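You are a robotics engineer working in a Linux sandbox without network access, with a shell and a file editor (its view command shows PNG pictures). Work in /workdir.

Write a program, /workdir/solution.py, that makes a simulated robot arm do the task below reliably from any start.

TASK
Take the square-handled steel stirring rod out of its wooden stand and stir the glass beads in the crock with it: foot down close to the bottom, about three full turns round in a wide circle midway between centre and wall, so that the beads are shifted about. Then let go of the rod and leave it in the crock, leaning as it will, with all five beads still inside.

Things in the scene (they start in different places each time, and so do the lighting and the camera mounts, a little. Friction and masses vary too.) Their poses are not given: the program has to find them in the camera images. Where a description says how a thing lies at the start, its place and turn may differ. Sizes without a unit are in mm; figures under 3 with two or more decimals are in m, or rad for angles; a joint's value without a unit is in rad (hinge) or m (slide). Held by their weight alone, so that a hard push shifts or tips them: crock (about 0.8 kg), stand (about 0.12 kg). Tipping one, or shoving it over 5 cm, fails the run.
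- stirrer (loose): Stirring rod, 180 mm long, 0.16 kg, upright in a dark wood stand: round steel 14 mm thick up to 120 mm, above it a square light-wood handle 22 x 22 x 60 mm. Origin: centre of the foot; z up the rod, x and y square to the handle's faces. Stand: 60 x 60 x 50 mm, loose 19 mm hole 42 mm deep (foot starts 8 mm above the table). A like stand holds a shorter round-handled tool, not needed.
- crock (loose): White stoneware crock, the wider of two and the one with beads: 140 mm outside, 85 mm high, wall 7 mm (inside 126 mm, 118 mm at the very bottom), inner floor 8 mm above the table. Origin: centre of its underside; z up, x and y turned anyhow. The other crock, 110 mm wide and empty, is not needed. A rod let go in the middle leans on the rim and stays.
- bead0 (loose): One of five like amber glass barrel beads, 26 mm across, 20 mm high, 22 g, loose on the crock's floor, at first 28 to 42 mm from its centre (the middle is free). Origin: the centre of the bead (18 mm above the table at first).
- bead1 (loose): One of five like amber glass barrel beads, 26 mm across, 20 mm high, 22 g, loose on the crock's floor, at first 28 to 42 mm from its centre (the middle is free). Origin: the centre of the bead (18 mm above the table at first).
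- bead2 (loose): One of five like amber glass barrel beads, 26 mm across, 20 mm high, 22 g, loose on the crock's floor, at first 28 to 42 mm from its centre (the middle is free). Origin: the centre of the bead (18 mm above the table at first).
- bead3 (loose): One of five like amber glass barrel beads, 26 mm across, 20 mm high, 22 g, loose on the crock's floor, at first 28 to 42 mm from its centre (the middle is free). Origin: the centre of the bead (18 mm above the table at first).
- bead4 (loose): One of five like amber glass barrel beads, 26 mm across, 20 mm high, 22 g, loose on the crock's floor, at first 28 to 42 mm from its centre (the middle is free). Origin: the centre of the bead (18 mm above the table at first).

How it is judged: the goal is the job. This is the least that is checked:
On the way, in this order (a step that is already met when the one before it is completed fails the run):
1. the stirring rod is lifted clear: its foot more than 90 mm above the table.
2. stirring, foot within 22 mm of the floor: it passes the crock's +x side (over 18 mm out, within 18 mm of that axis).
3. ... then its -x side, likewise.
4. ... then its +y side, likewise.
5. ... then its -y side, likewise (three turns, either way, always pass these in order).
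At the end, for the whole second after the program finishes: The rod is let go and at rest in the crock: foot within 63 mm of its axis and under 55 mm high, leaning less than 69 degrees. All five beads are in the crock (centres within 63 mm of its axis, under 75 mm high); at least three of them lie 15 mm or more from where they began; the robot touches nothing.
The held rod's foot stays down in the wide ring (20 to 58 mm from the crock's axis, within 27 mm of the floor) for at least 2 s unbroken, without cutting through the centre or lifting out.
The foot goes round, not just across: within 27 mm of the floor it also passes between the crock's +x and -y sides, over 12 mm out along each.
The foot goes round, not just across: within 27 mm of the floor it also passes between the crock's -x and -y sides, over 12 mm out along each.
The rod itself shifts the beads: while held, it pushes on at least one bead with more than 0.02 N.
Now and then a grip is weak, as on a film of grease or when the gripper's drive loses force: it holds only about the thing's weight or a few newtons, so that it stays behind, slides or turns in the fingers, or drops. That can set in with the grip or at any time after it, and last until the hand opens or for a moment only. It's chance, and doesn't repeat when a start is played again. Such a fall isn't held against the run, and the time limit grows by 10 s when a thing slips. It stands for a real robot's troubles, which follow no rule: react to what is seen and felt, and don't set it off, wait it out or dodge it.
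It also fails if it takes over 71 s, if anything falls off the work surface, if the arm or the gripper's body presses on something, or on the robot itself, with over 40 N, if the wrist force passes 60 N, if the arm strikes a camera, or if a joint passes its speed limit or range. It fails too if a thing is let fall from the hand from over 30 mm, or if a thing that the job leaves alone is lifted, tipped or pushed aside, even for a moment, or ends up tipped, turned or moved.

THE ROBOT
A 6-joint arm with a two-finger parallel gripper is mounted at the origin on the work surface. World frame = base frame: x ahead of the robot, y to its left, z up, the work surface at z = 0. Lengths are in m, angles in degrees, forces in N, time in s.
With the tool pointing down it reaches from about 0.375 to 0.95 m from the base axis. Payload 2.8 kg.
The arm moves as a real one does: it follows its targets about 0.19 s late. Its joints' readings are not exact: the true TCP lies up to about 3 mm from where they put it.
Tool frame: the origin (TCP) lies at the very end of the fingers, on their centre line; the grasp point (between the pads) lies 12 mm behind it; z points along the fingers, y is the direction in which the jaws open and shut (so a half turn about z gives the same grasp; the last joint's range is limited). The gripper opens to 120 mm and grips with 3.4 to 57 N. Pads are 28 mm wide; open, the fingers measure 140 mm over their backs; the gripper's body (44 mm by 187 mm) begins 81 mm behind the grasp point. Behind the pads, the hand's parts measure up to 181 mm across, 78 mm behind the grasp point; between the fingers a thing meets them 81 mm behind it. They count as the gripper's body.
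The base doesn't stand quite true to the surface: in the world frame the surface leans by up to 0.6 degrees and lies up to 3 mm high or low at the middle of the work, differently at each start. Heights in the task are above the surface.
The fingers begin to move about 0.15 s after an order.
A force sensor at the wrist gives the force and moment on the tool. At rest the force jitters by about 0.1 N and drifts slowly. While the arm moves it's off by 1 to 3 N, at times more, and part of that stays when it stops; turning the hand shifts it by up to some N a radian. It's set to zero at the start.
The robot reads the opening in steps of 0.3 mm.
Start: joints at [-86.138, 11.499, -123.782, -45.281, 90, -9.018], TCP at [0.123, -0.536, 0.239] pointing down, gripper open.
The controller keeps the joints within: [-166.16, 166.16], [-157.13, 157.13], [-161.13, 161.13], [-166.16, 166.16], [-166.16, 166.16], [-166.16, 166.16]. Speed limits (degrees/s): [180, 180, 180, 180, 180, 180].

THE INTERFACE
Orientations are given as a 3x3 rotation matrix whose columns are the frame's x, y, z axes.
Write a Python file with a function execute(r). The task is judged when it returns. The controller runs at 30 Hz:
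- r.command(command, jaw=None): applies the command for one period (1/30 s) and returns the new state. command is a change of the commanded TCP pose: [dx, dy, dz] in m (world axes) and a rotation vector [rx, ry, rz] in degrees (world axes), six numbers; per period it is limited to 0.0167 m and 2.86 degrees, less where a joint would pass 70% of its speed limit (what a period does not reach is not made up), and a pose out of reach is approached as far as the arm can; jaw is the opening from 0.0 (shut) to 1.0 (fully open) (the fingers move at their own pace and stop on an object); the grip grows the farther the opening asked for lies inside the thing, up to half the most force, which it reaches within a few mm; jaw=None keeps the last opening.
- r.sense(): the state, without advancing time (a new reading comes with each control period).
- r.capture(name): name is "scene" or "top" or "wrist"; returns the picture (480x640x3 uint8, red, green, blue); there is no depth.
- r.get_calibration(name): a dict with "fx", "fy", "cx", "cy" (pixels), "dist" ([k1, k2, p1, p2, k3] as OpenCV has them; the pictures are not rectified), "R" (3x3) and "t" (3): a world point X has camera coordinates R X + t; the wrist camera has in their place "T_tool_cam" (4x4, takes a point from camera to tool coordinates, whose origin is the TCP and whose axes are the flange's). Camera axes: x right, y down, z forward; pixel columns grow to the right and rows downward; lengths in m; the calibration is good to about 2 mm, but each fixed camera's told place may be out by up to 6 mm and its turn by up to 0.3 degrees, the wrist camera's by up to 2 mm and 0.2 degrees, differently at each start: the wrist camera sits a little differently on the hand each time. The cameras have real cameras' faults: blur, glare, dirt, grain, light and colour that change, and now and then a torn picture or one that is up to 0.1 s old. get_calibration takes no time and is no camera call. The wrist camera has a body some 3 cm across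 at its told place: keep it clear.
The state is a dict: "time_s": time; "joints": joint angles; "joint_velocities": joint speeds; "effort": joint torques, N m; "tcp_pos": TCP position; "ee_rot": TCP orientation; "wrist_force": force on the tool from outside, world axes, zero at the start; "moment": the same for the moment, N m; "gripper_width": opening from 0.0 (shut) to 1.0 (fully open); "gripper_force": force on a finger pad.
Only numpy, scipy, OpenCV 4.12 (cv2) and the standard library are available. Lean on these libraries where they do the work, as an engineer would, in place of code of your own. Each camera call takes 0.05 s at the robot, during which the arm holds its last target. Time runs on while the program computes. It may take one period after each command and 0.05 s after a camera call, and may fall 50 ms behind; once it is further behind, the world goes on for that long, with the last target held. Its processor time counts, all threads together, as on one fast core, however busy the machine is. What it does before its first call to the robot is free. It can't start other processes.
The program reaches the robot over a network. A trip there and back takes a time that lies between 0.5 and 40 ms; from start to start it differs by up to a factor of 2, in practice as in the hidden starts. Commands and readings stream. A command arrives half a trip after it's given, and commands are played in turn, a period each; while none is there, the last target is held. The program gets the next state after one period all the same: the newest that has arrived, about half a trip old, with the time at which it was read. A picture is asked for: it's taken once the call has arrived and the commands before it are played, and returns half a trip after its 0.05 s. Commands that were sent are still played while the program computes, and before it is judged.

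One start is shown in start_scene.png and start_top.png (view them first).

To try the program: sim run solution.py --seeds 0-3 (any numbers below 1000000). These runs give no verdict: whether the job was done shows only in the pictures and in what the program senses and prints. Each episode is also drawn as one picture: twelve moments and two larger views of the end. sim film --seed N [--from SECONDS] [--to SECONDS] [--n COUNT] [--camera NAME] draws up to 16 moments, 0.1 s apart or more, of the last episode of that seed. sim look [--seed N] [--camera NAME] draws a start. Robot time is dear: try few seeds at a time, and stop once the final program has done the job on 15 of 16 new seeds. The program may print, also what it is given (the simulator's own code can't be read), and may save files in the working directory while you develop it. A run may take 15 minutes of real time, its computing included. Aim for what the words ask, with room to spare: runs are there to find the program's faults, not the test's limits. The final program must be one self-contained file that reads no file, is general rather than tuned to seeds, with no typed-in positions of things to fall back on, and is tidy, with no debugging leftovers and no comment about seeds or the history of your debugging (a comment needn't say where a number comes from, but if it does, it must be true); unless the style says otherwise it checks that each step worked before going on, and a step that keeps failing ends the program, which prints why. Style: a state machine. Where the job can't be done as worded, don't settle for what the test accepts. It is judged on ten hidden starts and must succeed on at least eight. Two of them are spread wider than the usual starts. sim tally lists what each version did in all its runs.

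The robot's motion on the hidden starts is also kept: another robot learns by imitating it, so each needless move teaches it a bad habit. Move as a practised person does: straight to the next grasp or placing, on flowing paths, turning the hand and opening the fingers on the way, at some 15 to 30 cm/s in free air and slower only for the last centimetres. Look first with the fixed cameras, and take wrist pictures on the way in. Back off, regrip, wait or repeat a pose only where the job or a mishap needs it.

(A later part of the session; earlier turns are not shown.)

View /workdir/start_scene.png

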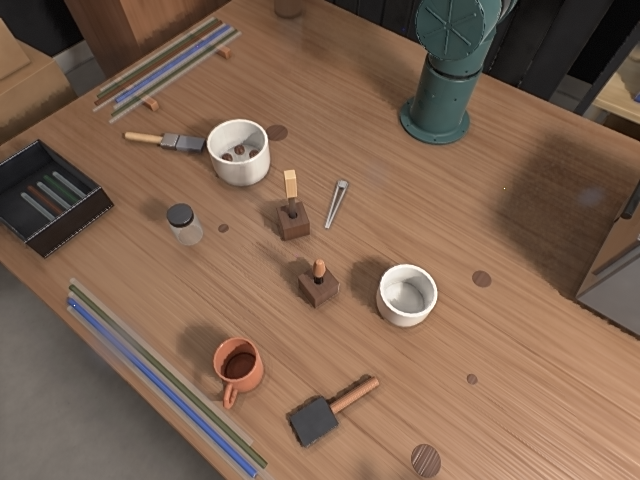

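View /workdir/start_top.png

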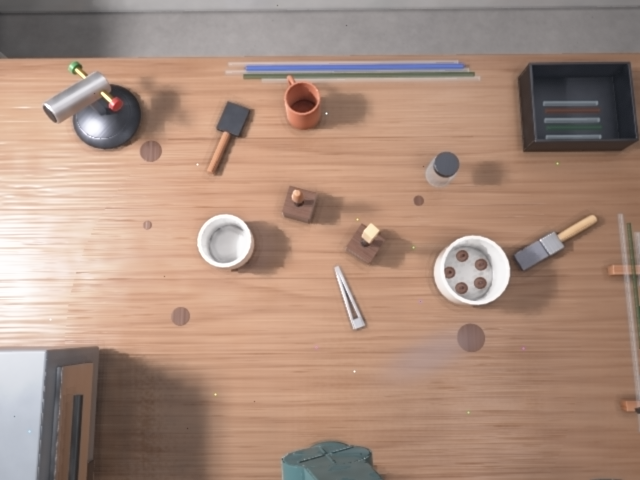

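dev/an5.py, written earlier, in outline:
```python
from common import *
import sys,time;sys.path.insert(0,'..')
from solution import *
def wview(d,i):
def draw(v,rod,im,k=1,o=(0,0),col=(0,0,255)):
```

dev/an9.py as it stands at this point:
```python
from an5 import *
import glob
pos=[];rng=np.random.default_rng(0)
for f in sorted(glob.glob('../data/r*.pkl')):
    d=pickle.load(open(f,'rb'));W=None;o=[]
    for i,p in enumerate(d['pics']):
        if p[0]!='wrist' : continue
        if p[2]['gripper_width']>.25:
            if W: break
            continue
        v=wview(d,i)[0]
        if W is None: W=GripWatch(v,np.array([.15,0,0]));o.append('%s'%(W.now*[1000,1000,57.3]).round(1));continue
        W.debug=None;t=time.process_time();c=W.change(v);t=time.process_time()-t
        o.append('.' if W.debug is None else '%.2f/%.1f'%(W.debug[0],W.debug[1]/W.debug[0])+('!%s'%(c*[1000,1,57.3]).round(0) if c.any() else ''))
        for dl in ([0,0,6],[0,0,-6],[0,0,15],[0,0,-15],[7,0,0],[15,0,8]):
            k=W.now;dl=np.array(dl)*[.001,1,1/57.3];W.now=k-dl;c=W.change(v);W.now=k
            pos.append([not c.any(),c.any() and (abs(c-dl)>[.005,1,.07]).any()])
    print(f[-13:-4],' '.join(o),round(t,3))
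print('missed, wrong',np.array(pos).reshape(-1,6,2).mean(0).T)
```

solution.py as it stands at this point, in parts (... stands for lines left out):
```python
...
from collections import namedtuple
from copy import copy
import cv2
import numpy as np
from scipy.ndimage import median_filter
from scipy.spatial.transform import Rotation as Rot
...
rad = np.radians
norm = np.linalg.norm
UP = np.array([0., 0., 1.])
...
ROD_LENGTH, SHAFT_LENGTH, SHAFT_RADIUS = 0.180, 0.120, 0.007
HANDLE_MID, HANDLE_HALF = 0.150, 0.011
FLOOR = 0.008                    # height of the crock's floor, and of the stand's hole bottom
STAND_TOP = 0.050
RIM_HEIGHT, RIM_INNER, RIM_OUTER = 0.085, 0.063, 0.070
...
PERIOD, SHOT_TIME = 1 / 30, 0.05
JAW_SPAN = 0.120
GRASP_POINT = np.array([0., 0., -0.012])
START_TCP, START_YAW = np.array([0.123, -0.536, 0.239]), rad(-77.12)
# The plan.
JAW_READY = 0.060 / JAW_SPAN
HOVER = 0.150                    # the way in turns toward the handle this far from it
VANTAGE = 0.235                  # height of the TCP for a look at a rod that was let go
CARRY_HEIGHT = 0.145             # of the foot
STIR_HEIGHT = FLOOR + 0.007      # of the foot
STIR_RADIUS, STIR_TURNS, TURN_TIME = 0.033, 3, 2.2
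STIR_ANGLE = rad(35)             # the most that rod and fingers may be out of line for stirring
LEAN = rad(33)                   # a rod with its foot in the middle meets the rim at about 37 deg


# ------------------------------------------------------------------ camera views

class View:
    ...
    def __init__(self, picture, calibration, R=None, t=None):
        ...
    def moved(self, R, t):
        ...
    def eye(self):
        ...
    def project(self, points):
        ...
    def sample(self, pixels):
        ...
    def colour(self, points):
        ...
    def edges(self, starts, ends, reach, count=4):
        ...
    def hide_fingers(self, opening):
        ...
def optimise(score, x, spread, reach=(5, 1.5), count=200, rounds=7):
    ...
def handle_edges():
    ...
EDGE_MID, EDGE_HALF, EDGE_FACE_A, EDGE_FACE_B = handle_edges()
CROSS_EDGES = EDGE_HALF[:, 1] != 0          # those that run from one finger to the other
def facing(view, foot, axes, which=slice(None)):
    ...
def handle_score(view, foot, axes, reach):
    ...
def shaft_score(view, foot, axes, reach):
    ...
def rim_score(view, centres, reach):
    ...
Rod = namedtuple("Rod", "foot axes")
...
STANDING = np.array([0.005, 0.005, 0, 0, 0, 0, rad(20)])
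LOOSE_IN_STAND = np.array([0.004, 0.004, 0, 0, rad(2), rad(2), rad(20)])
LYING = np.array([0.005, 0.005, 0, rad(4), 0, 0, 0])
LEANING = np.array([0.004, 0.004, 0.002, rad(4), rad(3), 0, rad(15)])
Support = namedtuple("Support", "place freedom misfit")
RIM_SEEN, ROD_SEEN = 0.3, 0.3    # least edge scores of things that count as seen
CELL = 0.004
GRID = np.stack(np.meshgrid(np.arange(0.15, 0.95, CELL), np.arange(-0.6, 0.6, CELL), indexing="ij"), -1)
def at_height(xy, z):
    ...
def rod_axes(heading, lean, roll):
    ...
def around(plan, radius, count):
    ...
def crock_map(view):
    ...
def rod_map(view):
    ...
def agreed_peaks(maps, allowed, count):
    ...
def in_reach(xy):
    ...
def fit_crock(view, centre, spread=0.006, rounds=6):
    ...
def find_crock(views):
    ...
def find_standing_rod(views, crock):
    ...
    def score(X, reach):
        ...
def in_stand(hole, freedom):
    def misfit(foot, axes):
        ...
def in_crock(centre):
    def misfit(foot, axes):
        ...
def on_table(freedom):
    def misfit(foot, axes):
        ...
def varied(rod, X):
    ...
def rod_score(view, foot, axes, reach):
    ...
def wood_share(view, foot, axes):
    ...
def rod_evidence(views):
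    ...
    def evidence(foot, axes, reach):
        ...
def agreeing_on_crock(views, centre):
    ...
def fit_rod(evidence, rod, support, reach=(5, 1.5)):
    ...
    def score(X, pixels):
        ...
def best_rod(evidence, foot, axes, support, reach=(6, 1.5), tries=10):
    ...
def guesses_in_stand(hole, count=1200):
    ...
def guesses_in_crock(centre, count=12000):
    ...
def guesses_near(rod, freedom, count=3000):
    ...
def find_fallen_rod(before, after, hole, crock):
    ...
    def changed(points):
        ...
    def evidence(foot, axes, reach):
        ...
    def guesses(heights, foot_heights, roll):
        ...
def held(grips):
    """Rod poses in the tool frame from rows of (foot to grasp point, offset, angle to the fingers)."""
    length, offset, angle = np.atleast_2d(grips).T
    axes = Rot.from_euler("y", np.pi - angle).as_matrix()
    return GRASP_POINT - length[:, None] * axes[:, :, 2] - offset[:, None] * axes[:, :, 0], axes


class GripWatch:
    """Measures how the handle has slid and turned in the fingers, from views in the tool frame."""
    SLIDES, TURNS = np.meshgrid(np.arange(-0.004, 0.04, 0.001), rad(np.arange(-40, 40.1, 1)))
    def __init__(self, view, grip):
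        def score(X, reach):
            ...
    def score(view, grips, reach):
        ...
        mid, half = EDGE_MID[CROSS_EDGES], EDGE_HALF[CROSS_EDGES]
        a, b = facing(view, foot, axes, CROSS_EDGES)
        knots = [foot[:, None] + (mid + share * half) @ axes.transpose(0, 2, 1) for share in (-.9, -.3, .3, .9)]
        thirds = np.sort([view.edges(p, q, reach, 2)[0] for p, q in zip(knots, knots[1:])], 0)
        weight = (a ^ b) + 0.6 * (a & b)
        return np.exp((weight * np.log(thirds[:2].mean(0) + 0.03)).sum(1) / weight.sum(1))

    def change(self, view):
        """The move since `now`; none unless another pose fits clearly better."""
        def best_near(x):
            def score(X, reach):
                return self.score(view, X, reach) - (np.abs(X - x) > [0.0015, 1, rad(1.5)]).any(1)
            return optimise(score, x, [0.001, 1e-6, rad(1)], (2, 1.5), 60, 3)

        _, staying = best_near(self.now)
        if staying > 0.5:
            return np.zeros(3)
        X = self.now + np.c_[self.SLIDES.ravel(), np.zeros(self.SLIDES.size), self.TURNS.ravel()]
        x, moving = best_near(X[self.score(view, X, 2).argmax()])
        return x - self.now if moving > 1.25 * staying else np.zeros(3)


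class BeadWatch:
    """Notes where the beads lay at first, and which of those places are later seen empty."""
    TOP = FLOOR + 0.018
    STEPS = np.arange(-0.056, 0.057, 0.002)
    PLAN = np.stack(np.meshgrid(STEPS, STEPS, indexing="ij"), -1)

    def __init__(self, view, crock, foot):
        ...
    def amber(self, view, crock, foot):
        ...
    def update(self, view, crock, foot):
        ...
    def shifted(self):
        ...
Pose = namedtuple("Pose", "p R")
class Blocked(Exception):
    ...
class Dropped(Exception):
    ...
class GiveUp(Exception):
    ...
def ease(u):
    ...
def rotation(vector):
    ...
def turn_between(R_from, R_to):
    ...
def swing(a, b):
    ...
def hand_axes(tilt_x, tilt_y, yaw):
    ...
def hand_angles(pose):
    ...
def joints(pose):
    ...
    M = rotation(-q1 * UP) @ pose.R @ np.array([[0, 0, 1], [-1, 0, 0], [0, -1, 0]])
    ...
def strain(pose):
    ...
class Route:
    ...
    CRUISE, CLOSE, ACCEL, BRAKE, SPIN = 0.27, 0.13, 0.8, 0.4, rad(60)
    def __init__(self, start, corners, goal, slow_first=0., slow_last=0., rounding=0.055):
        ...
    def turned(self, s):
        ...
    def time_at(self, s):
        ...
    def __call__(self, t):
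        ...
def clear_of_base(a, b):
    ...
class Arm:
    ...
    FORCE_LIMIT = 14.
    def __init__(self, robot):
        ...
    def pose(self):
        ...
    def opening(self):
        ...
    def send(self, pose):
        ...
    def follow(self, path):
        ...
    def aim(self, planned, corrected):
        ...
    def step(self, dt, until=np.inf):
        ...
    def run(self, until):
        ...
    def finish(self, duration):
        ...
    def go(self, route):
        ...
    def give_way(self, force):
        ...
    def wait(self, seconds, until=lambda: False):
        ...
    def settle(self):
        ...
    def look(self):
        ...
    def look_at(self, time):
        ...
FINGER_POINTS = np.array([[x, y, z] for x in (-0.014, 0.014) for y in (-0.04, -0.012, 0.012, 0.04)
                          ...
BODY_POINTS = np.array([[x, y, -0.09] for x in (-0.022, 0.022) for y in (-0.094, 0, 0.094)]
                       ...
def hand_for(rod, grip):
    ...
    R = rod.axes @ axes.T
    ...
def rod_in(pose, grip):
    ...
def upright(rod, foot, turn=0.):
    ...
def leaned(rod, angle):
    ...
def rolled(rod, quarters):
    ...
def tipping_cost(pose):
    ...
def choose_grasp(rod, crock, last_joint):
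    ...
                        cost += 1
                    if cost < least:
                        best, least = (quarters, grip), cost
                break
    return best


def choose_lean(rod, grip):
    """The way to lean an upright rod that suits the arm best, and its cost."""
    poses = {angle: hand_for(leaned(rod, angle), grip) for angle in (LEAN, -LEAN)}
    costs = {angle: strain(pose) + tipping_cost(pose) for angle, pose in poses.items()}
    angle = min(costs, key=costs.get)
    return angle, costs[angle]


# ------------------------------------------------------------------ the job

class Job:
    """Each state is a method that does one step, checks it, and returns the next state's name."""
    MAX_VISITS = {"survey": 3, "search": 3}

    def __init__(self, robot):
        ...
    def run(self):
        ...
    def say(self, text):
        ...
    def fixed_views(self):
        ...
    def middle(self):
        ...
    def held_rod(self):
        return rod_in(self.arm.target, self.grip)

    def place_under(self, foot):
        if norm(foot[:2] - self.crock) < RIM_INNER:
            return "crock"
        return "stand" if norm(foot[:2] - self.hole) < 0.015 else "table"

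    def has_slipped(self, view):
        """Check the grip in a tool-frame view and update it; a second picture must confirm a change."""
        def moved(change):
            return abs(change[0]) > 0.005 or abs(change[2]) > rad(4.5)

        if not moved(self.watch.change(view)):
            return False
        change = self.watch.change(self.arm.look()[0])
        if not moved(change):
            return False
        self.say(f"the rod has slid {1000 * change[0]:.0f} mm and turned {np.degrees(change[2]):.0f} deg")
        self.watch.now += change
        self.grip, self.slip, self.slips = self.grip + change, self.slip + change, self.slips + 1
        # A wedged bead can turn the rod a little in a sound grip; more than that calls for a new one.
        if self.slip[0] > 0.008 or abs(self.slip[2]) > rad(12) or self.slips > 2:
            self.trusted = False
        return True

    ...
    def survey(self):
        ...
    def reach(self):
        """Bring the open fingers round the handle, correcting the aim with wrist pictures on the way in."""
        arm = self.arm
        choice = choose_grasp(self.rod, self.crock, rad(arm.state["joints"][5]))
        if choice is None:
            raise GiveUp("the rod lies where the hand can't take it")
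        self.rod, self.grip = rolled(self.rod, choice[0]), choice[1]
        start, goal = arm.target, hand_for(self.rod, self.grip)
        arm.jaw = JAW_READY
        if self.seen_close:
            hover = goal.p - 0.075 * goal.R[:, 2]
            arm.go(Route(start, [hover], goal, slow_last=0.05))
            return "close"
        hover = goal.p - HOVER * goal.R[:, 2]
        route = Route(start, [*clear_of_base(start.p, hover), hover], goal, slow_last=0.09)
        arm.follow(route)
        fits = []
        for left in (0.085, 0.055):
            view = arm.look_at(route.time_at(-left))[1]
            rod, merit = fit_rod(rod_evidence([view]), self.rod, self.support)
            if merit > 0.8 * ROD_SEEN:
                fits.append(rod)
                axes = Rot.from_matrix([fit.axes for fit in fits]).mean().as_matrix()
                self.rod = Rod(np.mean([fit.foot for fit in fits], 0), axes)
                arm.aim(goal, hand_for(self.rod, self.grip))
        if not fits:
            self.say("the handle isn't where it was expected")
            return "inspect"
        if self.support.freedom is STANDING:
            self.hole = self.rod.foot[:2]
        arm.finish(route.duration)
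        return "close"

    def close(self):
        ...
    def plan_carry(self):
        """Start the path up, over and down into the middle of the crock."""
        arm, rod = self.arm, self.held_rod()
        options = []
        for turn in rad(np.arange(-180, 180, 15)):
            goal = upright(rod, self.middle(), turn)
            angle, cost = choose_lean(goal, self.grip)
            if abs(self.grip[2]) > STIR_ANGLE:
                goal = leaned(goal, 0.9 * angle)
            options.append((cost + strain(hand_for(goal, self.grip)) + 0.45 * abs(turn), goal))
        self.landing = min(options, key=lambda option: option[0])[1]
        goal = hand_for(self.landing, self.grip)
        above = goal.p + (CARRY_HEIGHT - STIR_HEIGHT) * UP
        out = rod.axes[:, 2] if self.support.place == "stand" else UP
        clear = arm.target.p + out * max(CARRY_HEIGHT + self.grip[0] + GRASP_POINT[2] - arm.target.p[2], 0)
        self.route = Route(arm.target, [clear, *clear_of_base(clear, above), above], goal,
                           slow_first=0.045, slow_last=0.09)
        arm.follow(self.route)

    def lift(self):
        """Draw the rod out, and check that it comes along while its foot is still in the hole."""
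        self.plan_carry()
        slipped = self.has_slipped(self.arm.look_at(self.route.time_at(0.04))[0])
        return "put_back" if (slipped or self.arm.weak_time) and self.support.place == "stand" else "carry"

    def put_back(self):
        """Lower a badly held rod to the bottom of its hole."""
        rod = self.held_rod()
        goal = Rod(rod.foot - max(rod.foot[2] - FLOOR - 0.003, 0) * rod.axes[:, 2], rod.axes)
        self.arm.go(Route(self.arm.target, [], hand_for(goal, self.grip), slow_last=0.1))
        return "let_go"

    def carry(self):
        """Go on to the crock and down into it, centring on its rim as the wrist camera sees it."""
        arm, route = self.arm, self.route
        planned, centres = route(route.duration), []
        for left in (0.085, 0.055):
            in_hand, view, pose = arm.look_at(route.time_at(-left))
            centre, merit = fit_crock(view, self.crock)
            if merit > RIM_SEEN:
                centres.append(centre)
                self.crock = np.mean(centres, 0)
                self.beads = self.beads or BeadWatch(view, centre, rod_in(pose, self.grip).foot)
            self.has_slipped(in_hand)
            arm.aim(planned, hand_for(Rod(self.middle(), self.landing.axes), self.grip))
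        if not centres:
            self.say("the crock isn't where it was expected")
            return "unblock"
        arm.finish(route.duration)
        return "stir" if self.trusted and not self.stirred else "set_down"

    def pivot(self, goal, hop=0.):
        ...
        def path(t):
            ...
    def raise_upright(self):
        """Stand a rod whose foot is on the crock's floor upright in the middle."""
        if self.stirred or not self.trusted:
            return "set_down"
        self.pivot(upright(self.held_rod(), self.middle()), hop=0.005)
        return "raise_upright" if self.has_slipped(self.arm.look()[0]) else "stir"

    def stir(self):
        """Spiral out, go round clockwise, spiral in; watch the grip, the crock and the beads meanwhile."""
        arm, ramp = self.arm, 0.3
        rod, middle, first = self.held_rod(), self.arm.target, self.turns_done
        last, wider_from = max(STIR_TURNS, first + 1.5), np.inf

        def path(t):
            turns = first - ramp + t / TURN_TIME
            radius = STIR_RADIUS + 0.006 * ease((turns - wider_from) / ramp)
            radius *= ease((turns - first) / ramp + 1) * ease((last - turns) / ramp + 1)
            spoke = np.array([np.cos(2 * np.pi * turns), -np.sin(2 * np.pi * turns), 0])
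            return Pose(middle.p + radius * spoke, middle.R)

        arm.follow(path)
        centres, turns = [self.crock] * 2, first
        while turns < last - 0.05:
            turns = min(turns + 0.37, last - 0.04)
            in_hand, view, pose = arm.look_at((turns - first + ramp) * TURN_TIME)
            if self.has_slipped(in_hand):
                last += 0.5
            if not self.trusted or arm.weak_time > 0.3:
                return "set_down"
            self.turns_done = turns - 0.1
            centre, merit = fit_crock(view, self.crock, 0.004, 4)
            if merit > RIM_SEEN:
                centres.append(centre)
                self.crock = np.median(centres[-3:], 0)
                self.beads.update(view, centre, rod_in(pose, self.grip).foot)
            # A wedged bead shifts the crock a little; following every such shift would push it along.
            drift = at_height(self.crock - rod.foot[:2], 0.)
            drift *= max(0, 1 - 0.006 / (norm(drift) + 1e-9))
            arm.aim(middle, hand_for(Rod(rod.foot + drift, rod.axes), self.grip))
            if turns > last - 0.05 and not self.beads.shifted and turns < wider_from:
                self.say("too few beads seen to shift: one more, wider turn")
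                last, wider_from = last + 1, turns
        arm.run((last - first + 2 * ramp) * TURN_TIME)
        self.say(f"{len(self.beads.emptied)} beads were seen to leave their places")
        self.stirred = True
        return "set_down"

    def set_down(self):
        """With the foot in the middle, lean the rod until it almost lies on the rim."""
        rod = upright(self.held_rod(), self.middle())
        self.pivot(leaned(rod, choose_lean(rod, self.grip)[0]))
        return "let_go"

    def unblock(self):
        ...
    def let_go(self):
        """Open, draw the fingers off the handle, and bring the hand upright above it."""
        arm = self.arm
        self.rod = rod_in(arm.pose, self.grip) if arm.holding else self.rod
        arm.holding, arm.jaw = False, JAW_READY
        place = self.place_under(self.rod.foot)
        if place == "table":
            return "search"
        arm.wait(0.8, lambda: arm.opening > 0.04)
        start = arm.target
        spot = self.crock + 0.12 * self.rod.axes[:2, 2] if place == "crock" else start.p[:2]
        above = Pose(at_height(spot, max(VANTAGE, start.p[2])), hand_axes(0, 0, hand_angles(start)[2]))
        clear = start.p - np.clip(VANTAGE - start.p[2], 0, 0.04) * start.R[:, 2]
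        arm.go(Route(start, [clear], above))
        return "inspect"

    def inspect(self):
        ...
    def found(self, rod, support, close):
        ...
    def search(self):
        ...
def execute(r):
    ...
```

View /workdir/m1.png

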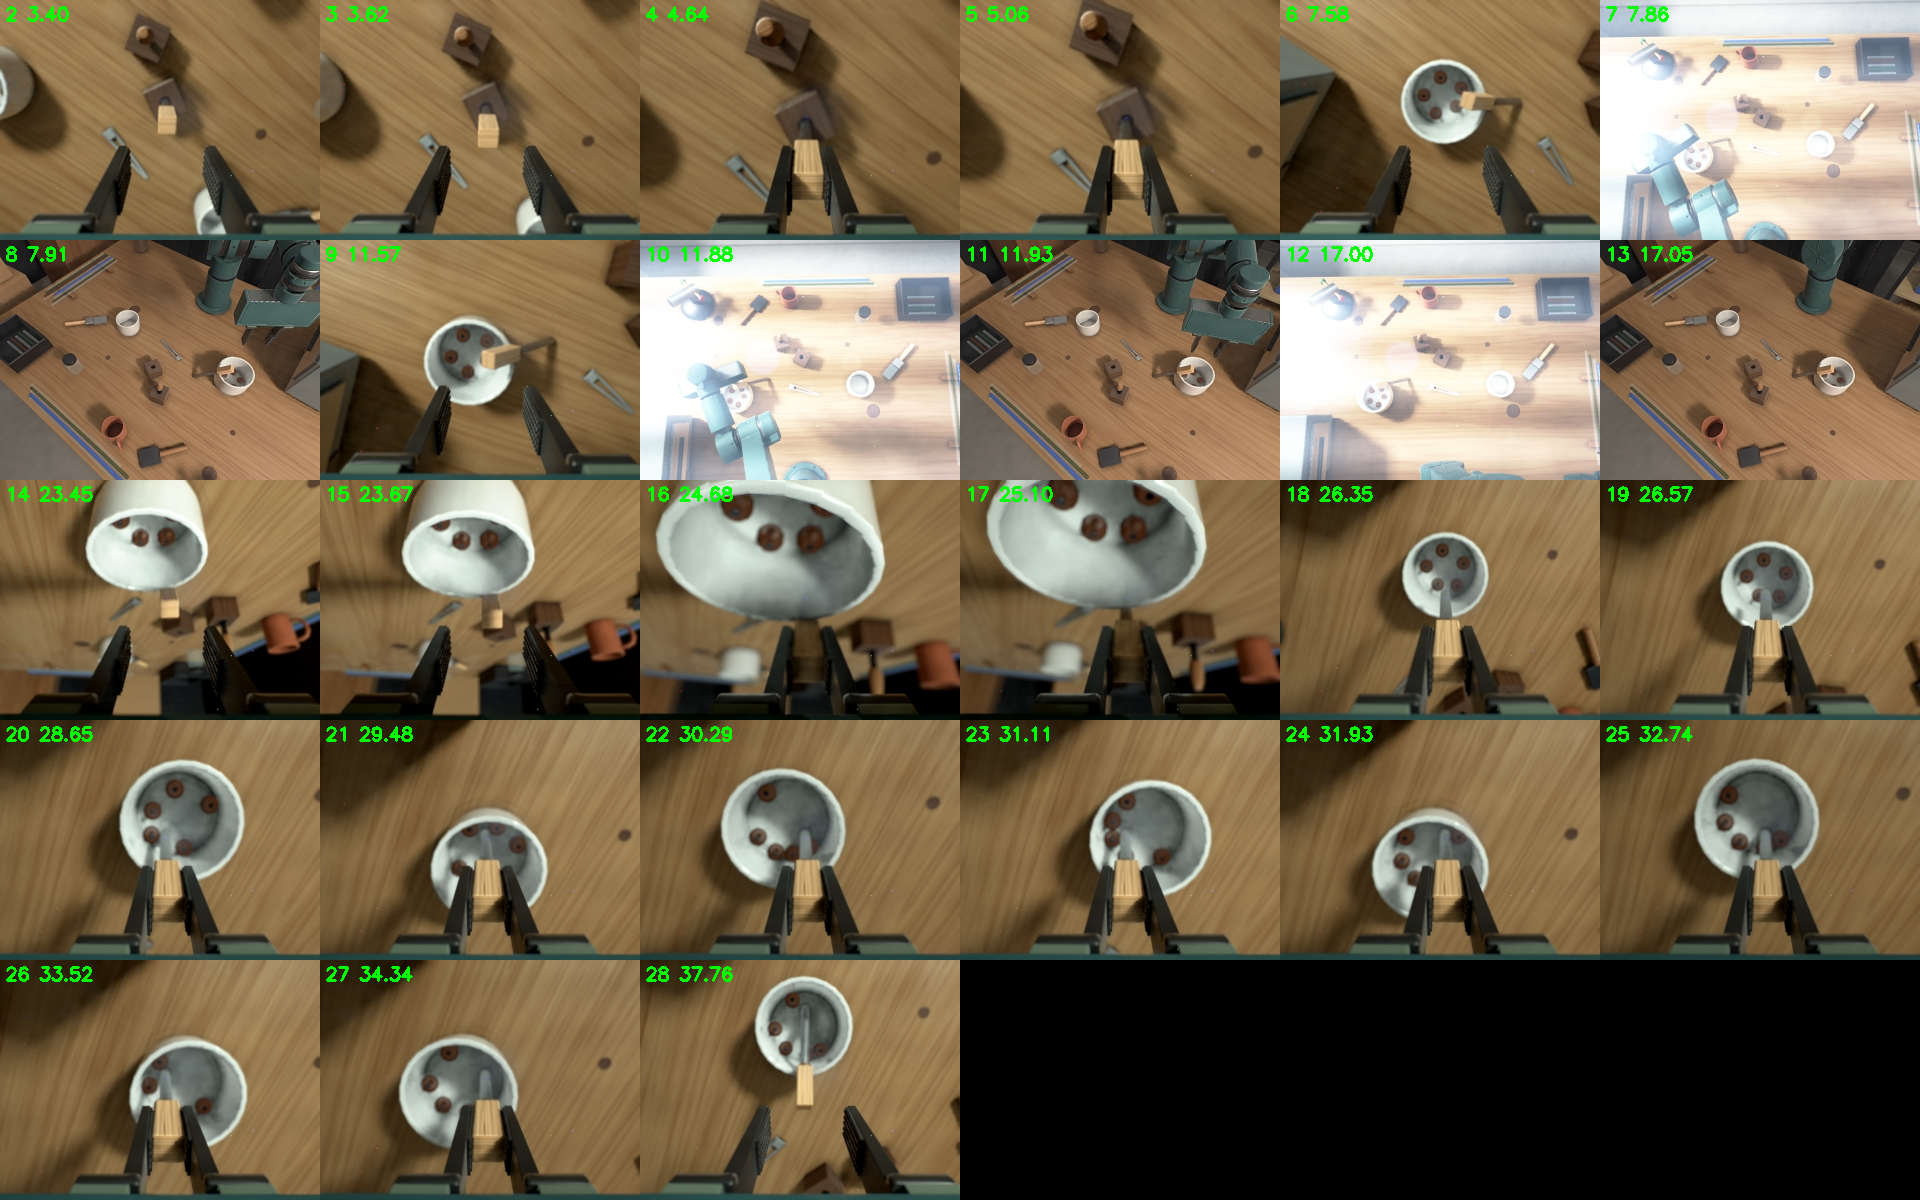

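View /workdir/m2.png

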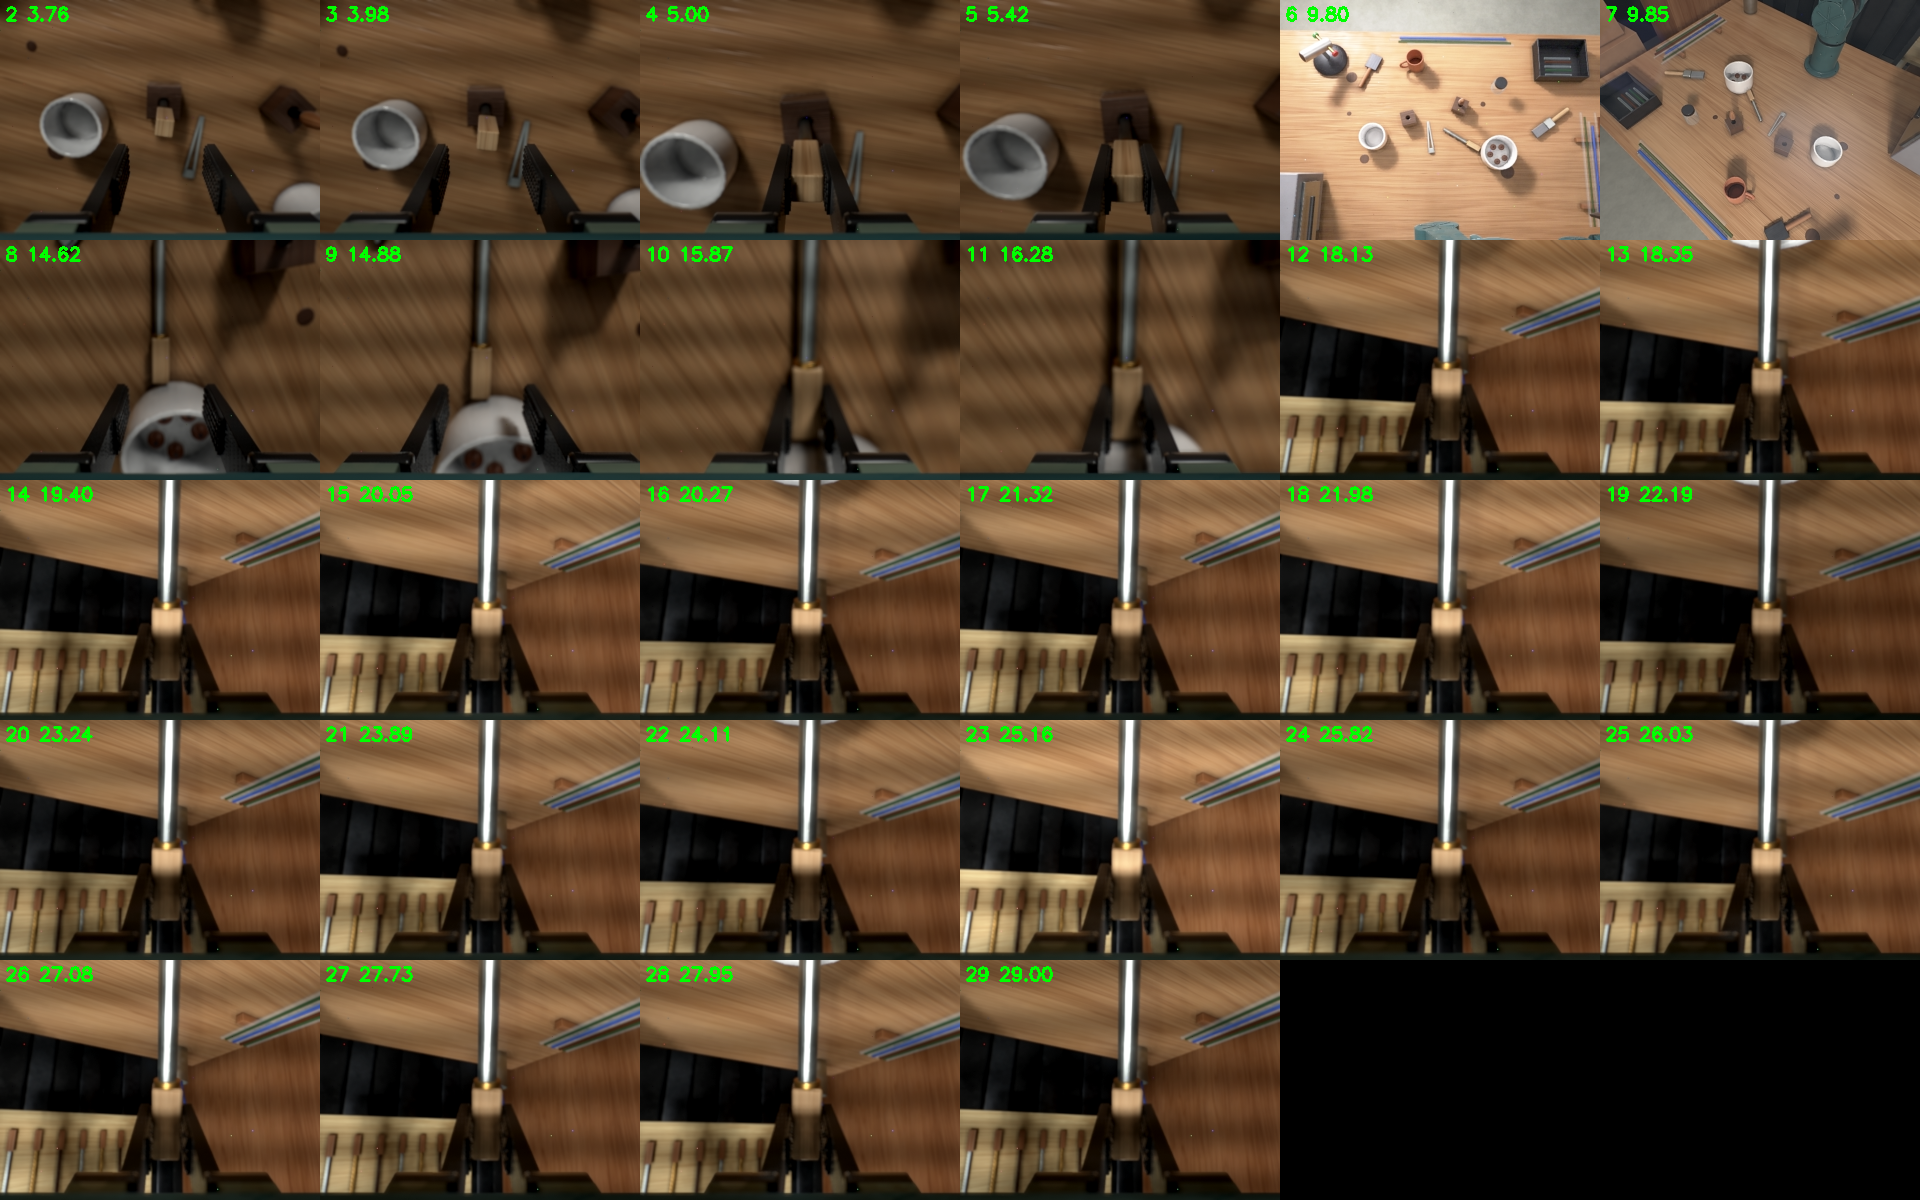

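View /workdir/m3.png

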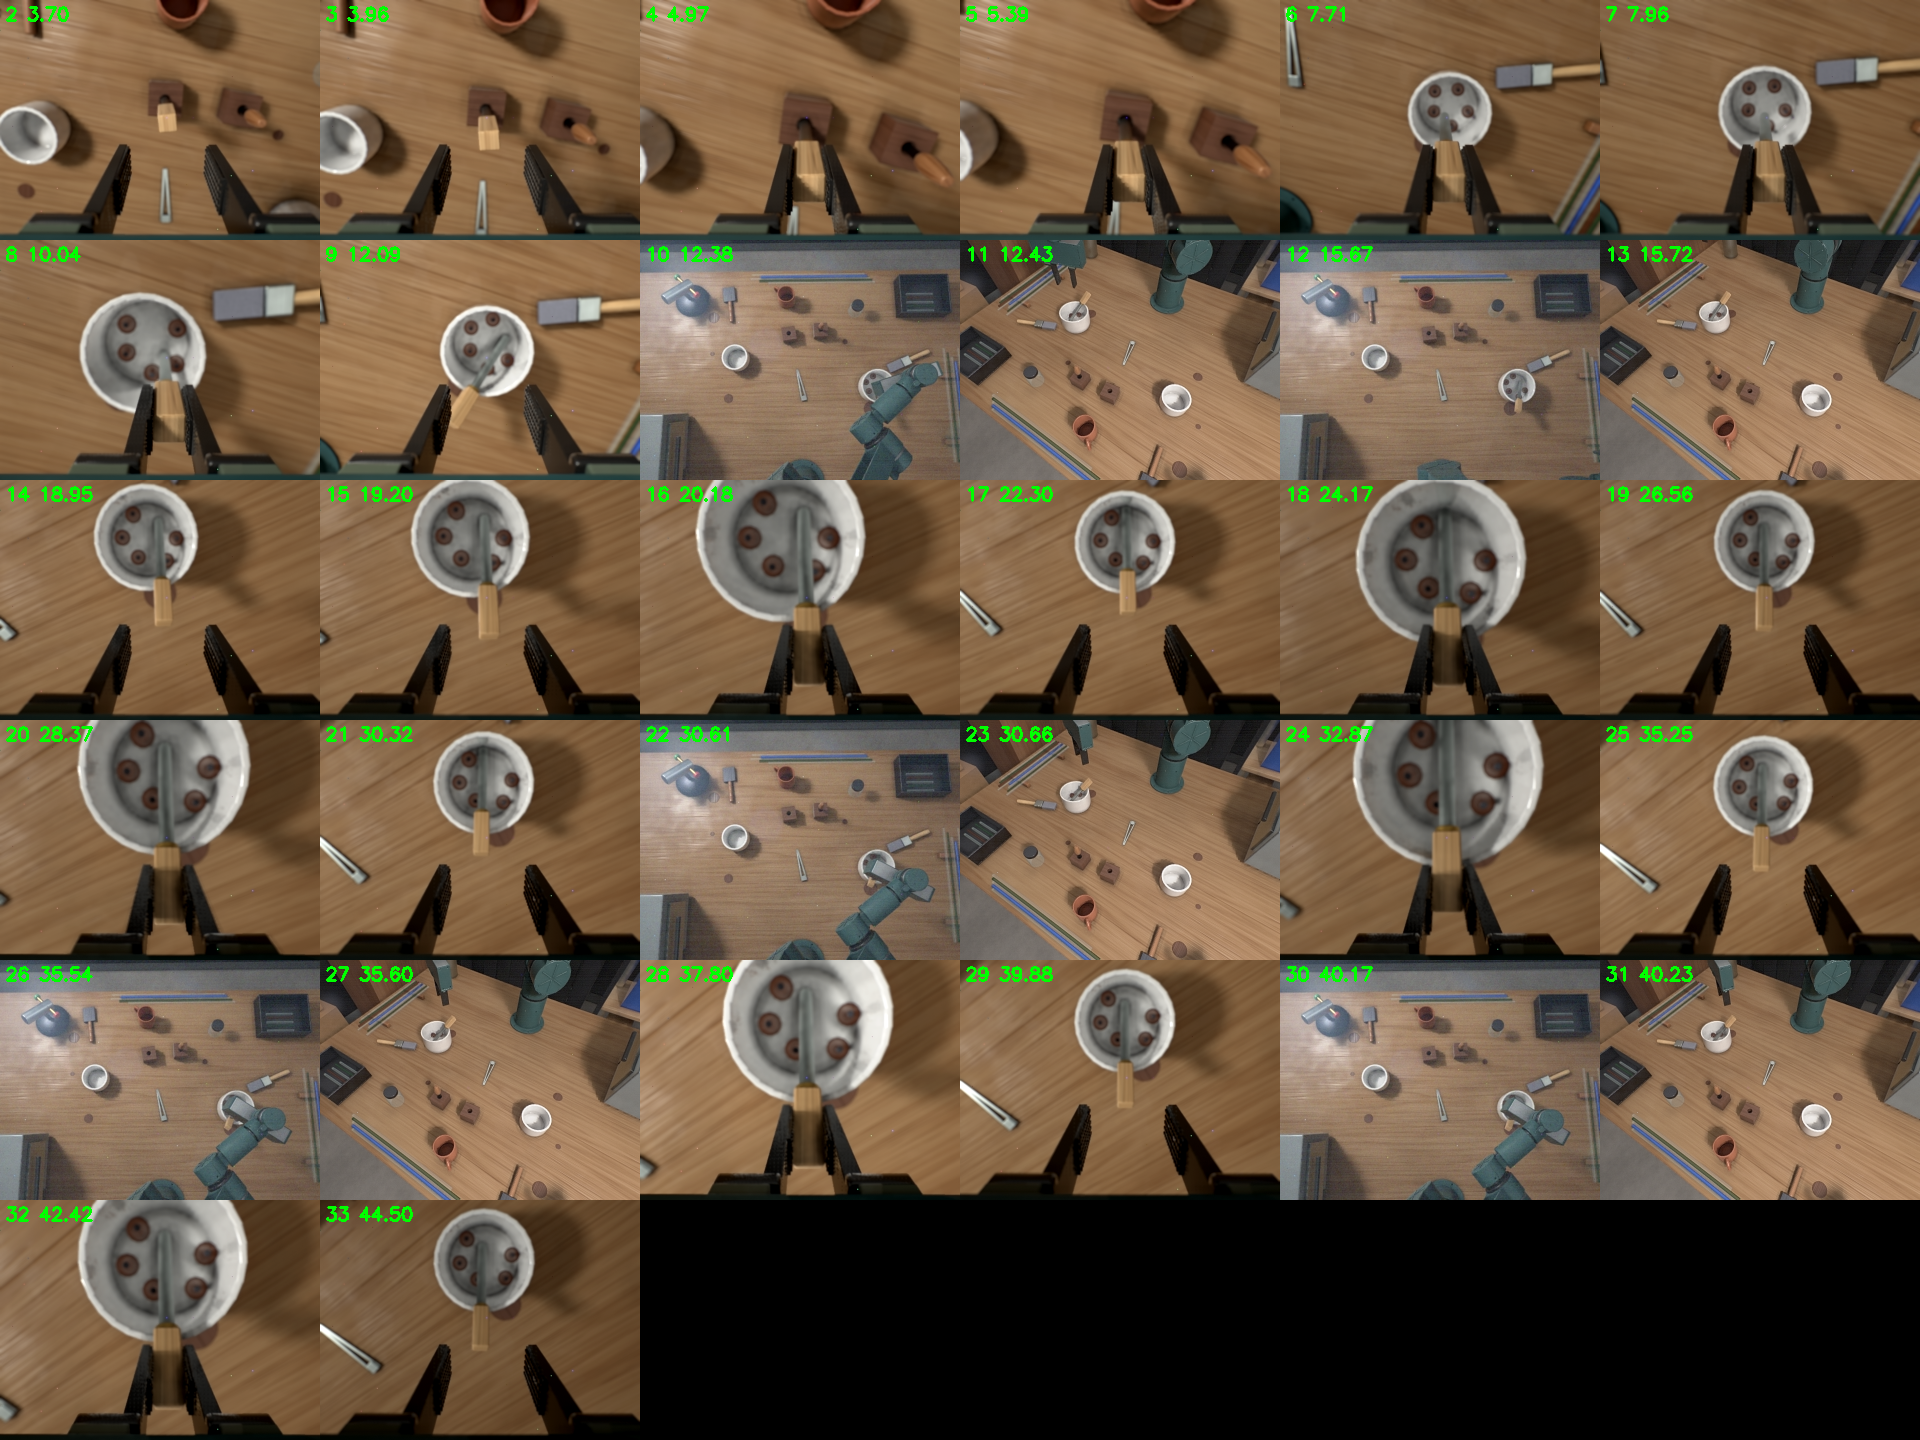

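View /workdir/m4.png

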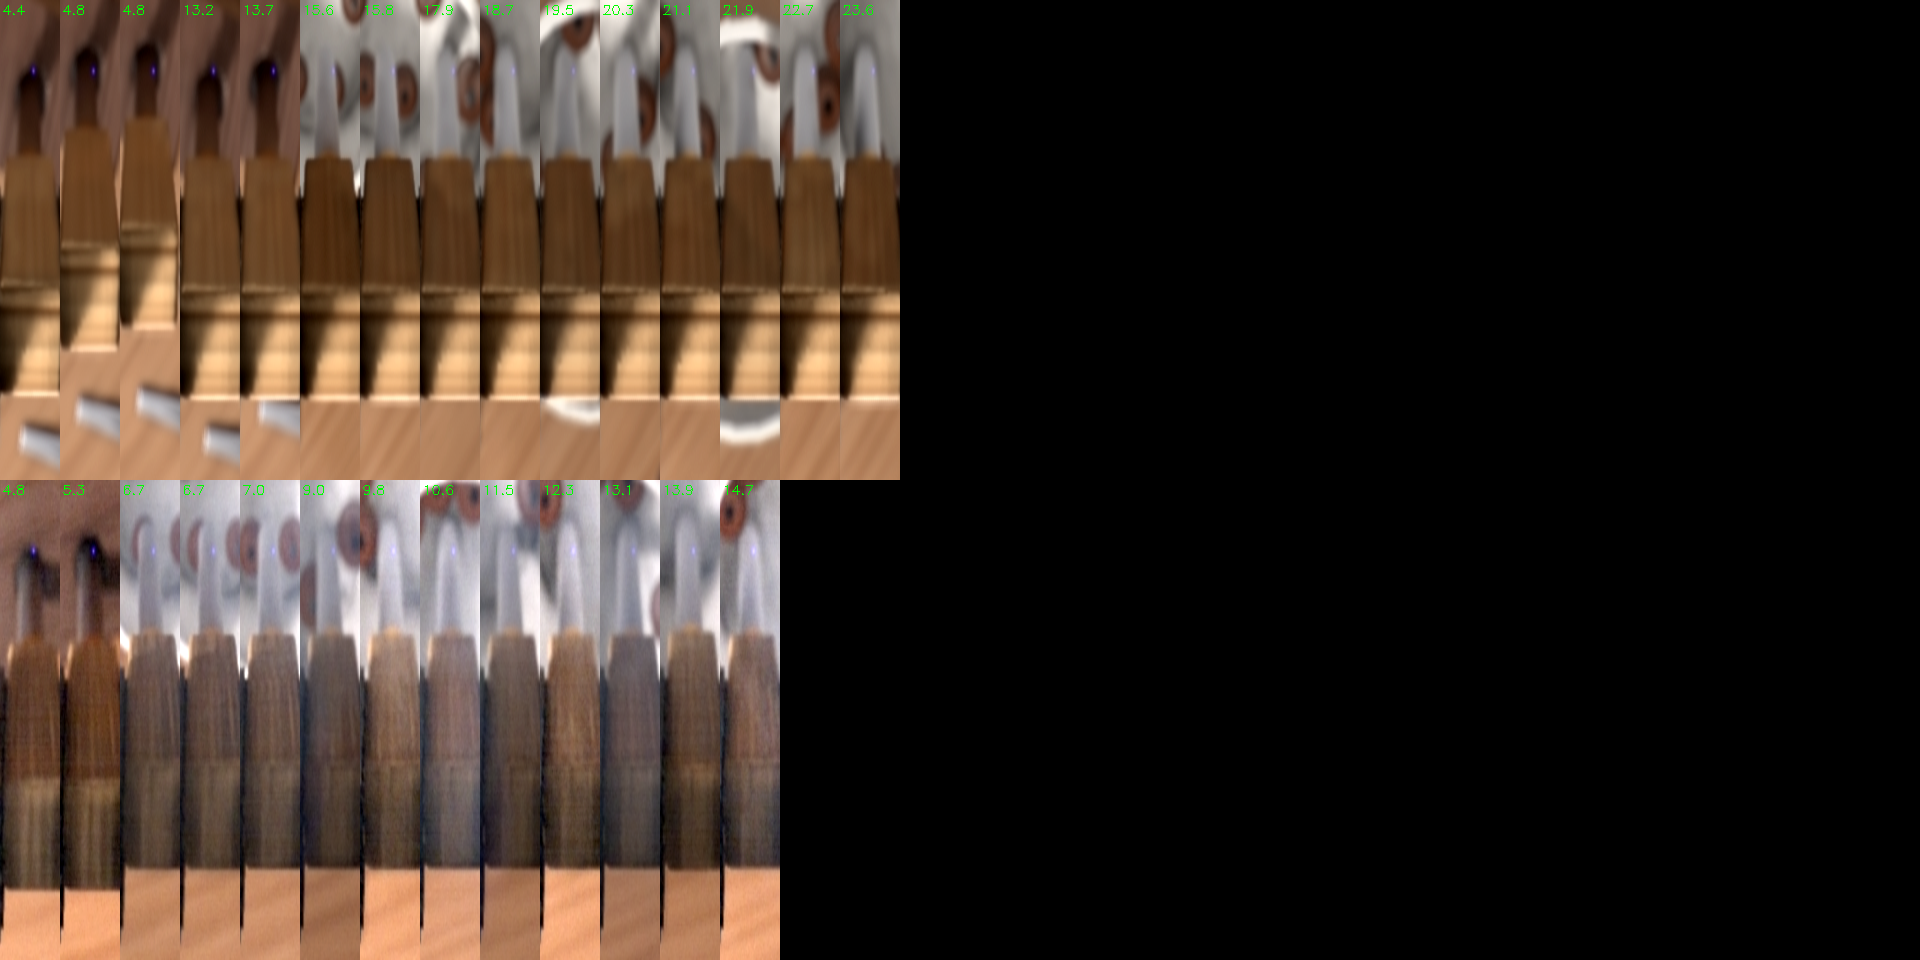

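```bash
cd /workdir; python3 - <<'E'
s=open('solution.py').read()
def rep(a,b):
    global s
    assert s.count(a)==1,(s.count(a),a)
    s=s.replace(a,b)
def between(a,b,new):
    global s
    i=s.index(a);j=s.index(b,i);s=s[:i]+new+s[j:]
between("    def change(self, view):","class BeadWatch:",'''    def change(self, view, possible):
        """The move since `now`: none, unless another move that is `possible` fits clearly better."""
        def staying(X, reach):
            return self.score(view, X, reach) - (np.abs(X - self.now) > [0.0015, 1, rad(1.5)]).any(1)

        def moving(X, reach):
            """Big turns need good evidence, to which the shaft adds."""
            moves = X - self.now
            return (self.score(view, X, reach) * (0.75 + 0.5 * shaft_score(view, *held(X), reach)) * possible(moves)
                    * np.exp(-np.abs(moves[:, 2]) / rad(70) - (moves[:, 1] / 0.008) ** 2))

        _, still = optimise(staying, self.now, [0.001, 1e-6, rad(1)], (2, 1.5), 60, 3)
        if still > 0.5:
            return np.zeros(3)
        X = self.now + np.c_[self.SLIDES.ravel(), np.zeros(self.SLIDES.size), self.TURNS.ravel()]
        x, _ = optimise(moving, X[moving(X, 3.5).argmax()], [0.002, 0.001, rad(2)], (3, 1.5), 80, 4)
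        return x - self.now if self.score(view, x[None], 1.5)[0] > 1.25 * still else np.zeros(3)


''')
rep("np.arange(-0.004, 0.04, 0.001), rad(np.arange(-40, 40.1, 1))","np.arange(-0.004, 0.04, 0.002), rad(np.arange(-36, 37, 1.5))")
between("def choose_lean(rod, grip):","# ------------------------------------------------------------------ the job",'''def choose_lean(rod, grip, turns, regrip):
    """The turn about the vertical and the way to lean an upright rod that suit the arm best.

    With `regrip`, the leaning rod must also be easy to take again with the fingers in line.
    """
    def cost(option):
        turn, angle = option
        standing = upright(rod, rod.foot, turn)
        leaning = leaned(standing, angle)
        pose = hand_for(leaning, grip)
        total = strain(pose) + tipping_cost(pose) + 0.45 * abs(turn)
        if abs(grip[2]) < STIR_ANGLE:
            total += strain(hand_for(standing, grip))
        if regrip:
            total += min(strain(hand_for(rolled(leaning, q), [0.2, 0, 0])) for q in (0, 2))
        return total

    return min(((turn, angle) for turn in turns for angle in (LEAN, -LEAN)), key=cost)


''')
rep("STIR_ANGLE = rad(35) ","ANY_TURN = rad(np.arange(-150, 151, 15))\nSTIR_ANGLE = rad(35) ")
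between("        options = []\n        for turn in rad(np.arange(-180","        goal = hand_for(self.landing",'''        crosswise = abs(self.grip[2]) > STIR_ANGLE
        turn, angle = choose_lean(upright(rod, self.middle()), self.grip, ANY_TURN, crosswise)
        self.landing = leaned(upright(rod, self.middle(), turn), 0.9 * angle * crosswise)
''')
rep('''        rod = upright(self.held_rod(), self.middle())
        self.pivot(leaned(rod, choose_lean(rod, self.grip)[0]))
''','''        rod = upright(self.held_rod(), self.middle())
        turn, angle = choose_lean(rod, self.grip, [0.] if self.stirred else ANY_TURN, not self.stirred)
        self.pivot(leaned(upright(rod, rod.foot, turn), angle), hop=0. if self.stirred else 0.004)
''')
between("    def has_slipped(self, view):","        self.say(f\"the rod has slid",'''    def has_slipped(self, view):
        """Check the grip in a tool-frame view and update it; a second picture must confirm a change."""
        def moved(change):
            return abs(change[0]) > 0.005 or abs(change[2]) > rad(4.5)

        def possible(changes):
            """The foot can't be below the floor, nor through the wall of the stand or crock it is in."""
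            p, R = self.arm.pose
            believed, feet = rod_in(self.arm.pose, self.grip).foot, p + held(self.grip + changes)[0] @ R.T
            place = self.place_under(believed)
            if place == "stand" and believed[2] < STAND_TOP:
                return norm(feet[:, :2] - self.hole, axis=1) < 0.015
            if place == "crock" and believed[2] < RIM_HEIGHT:
                return (norm(feet[:, :2] - self.crock, axis=1) < RIM_INNER) & (feet[:, 2] > FLOOR - 0.006)
            return True

        if not moved(self.watch.change(view, possible)):
            return False
        change = self.watch.change(self.arm.look()[0], possible)
        if not moved(change):
            return False
''')
rep('''        if self.support.freedom is STANDING:
            self.hole = self.rod.foot[:2]
''','''        if self.support.freedom is STANDING:
            # The fixed cameras are out by about as much at the crock as they were at the rod.
            error = at_height(self.rod.foot[:2] - self.hole, 0.)
            self.hole, self.crock = self.hole + error[:2], self.crock + error[:2]
            self.first_views = [view.moved(np.eye(3), -error) for view in self.first_views]
''')
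between("    def put_back(self):","    def carry(self):",'''    def put_back(self):
        """Lower a badly held rod to the bottom of its hole, the way it came."""
        start, axis = self.arm.target, self.rod.axes[:, 2]
        depth = max(self.held_rod().foot[2] - FLOOR - 0.003, 0)
        self.arm.go(Route(start, [], Pose(start.p - depth * axis, start.R), slow_last=0.1))
        self.arm.holding = False
        return "let_go"

''')
rep('''                self.beads = self.beads or BeadWatch(view, centre, rod_in(pose, self.grip).foot)
''','''                self.note_beads(view, centre, pose)
''')
rep('''        if not centres:
            self.say("the crock isn't where it was expected")
            return "unblock"
''','''        if not centres:
            self.say("the wrist camera doesn't see the rim: going by the fixed cameras")
''')
rep('''        return "raise_upright" if self.has_slipped(self.arm.look()[0]) else "stir"
''','''        in_hand, view, pose = self.arm.look()
        if self.beads is None:
            self.note_beads(view, fit_crock(view, self.crock)[0], pose)
        return "raise_upright" if self.has_slipped(in_hand) else "stir"
''')
rep("                self.beads.update(view, centre, rod_in(pose, self.grip).foot)\n","                self.note_beads(view, centre, pose)\n")
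rep("    def has_slipped(self, view):",'''    def note_beads(self, view, centre, pose):
        foot = rod_in(pose, self.grip).foot
        if self.beads is not None:
            self.beads.update(view, centre, foot)
        elif abs(self.grip[2]) < STIR_ANGLE:
            self.beads = BeadWatch(view, centre, foot)

    def has_slipped(self, view):''')
rep("and not self.beads.shifted and turns < wider_from:","and turns < wider_from and not (self.beads and self.beads.shifted):")
rep('''self.say(f"{len(self.beads.emptied)} beads were''','''self.say(f"{len(self.beads.emptied) if self.beads else 0} beads were''')
rep('''        arm.go(Route(start, [clear], above))
''','''        route = Route(start, [clear], above)
        arm.follow(route)
        arm.run(route.time_at(0.05))
        arm.jaw = JAW_READY if self.stirred else 1.      # wide open, the fingers hide least
        arm.finish(route.duration)
''')
open('solution.py','w').write(s)
E
cd dev; cat > an11.py <<'E'
from an5 import *
import glob
ok=lambda m:True
for f,ref,idx in (('221451030',4,[5,6]),('221670408',4,[5,6,7,8,9,10])):
    d=load(f);W=GripWatch(wview(d,ref)[0],np.array([.15,0,0]))
    for i in idx:
        v=wview(d,i)[0];t=time.process_time();print(f,i,(W.change(v,ok)*[1000,1000,57.3]).round(1),round(time.process_time()-t,3))
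DL=[[0,0,0],[0,0,6],[0,0,-6],[0,0,15],[0,0,-15],[7,0,0],[15,0,8],[25,0,0]];R=[]
for f in sorted(glob.glob('../data/r*.pkl')):
    d=pickle.load(open(f,'rb'));W=None
    print(f,min([l[2]['gripper_force'] for l in d['log'] if l[1]==0 and .175<l[2]['gripper_width']<.186][2:]+[99]))
    if f[-13:-4]>'2213':continue
    for i,p in enumerate(d['pics']):
        if p[0]!='wrist' : continue
        if p[2]['gripper_width']>.25:
            if W: break
            continue
        v=wview(d,i)[0]
        if W is None: W=GripWatch(v,np.array([.15,0,0]));k=W.now;continue
        o=[]
        for dl in DL:
            dl=np.array(dl)*[.001,1,1/57.3];W.now=k-dl;c=W.change(v,ok);m=abs(c[0])>.005 or abs(c[2])>rad(4.5)
            o.append([m,m and (abs(c-dl)>[.006,1,.1]).any()])
        R.append(o)
print(np.array(R).mean(0).T)
for f,i,k in (('221521899',6,None),('221625699',9,None),('221625699',21,None)):
    d=load(f);v,w,pose=wview(d,i);c,m=fit_crock(w,{'221521899':[.364,.287],'221625699':[.394,-.314]}[f],.008,8)
    print(f,best_rod(rod_evidence([w]),*guesses_in_crock(c),in_crock(c))[1])
    V=[w]+agreeing_on_crock([View(d['pics'][j][1],d['cal'][d['pics'][j][0]]) for j in (i+1,i+2)],c)
    print(len(V),best_rod(rod_evidence(V),*guesses_in_crock(c),in_crock(c))[1])
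E
OMP_NUM_THREADS=1 python3 an11.py; sim tally
```

```text
221451030 5 [13.5  0.6 -1.5] 0.021
221451030 6 [21.7  0.3 -1.8] 0.02
221670408 5 [0. 0. 0.] 0.004
221670408 6 [ 6.8  0.7 -2.3] 0.021
221670408 7 [ 6.5  0.7 -2.5] 0.02
221670408 8 [ 6.3  0.9 -2.3] 0.021
221670408 9 [ 7.7  0.1 -2.6] 0.021
221670408 10 [ 6.3  0.9 -2.2] 0.021
../data/r219507626.pkl 28.291597869247198
../data/r219508752.pkl 28.497009873390198
../data/r219511494.pkl 28.193013444542885
../data/r220471955.pkl 28.489521145820618
../data/r220477910.pkl 28.38613986968994
../data/r220479827.pkl 15.069874674081802
../data/r220569987.pkl 28.4827521443367
../data/r221108282.pkl 28.4874227643013
../data/r221118196.pkl 28.459093272686005
../data/r221124176.pkl 28.440721929073334
../data/r221150610.pkl 28.387973606586456
../data/r221159603.pkl 28.469198048114777
../data/r221182995.pkl 28.127400241792202
../data/r221451030.pkl 28.473866879940033
../data/r221505161.pkl 0.0
../data/r221521899.pkl 0.0
../data/r221625699.pkl 0.0
../data/r221670408.pkl 9.759411066770554
[[0.     0.7159 0.9375 0.9659 1.     0.9659 1.     1.    ]
 [0.     0.     0.0057 0.0568 0.017  0.0057 0.0625 0.0057]]
221521899 0.3529928211460872
2 0.33226800938981316
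221625699 0.3904552018388246
3 0.2848716296625911
221625699 0.29712875060495647
3 0.42108553228883744
version 1, dev/grab.py: 16 runs, on seeds 0-15; peak wrist force 1 N, highest fall 0 mm, largest shift of a thing to be left alone 0 mm
version 2, dev/proto.py: 3 runs, on seeds 0-2; peak wrist force 4 N, highest fall 0 mm, largest shift of a thing to be left alone 9 mm
version 3, dev/t.py: 4 runs, on seeds 0-3; peak wrist force 4 N, highest fall 6 mm, largest shift of a thing to be left alone 5 mm
version 4, dev/t.py: 6 runs, on seeds 4-9; peak wrist force 16 N, highest fall 22 mm, largest shift of a thing to be left alone 5 mm
version 5, dev/f_a.py: 1 runs, on seeds 10; peak wrist force 4 N, highest fall 0 mm, largest shift of a thing to be left alone 3 mm
version 6, dev/f_b.py: 2 runs, on seeds 11-12; peak wrist force 5 N, highest fall 109 mm, largest shift of a thing to be left alone 6 mm
version 7, dev/f_c.py: 1 runs, on seeds 13; peak wrist force 10 N, highest fall 1 mm, largest shift of a thing to be left alone 4 mm
version 8, dev/f_d.py: 1 runs, on seeds 14; peak wrist force 3 N, highest fall 4 mm, largest shift of a thing to be left alone 4 mm
The program as it stands hasn't run.
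```

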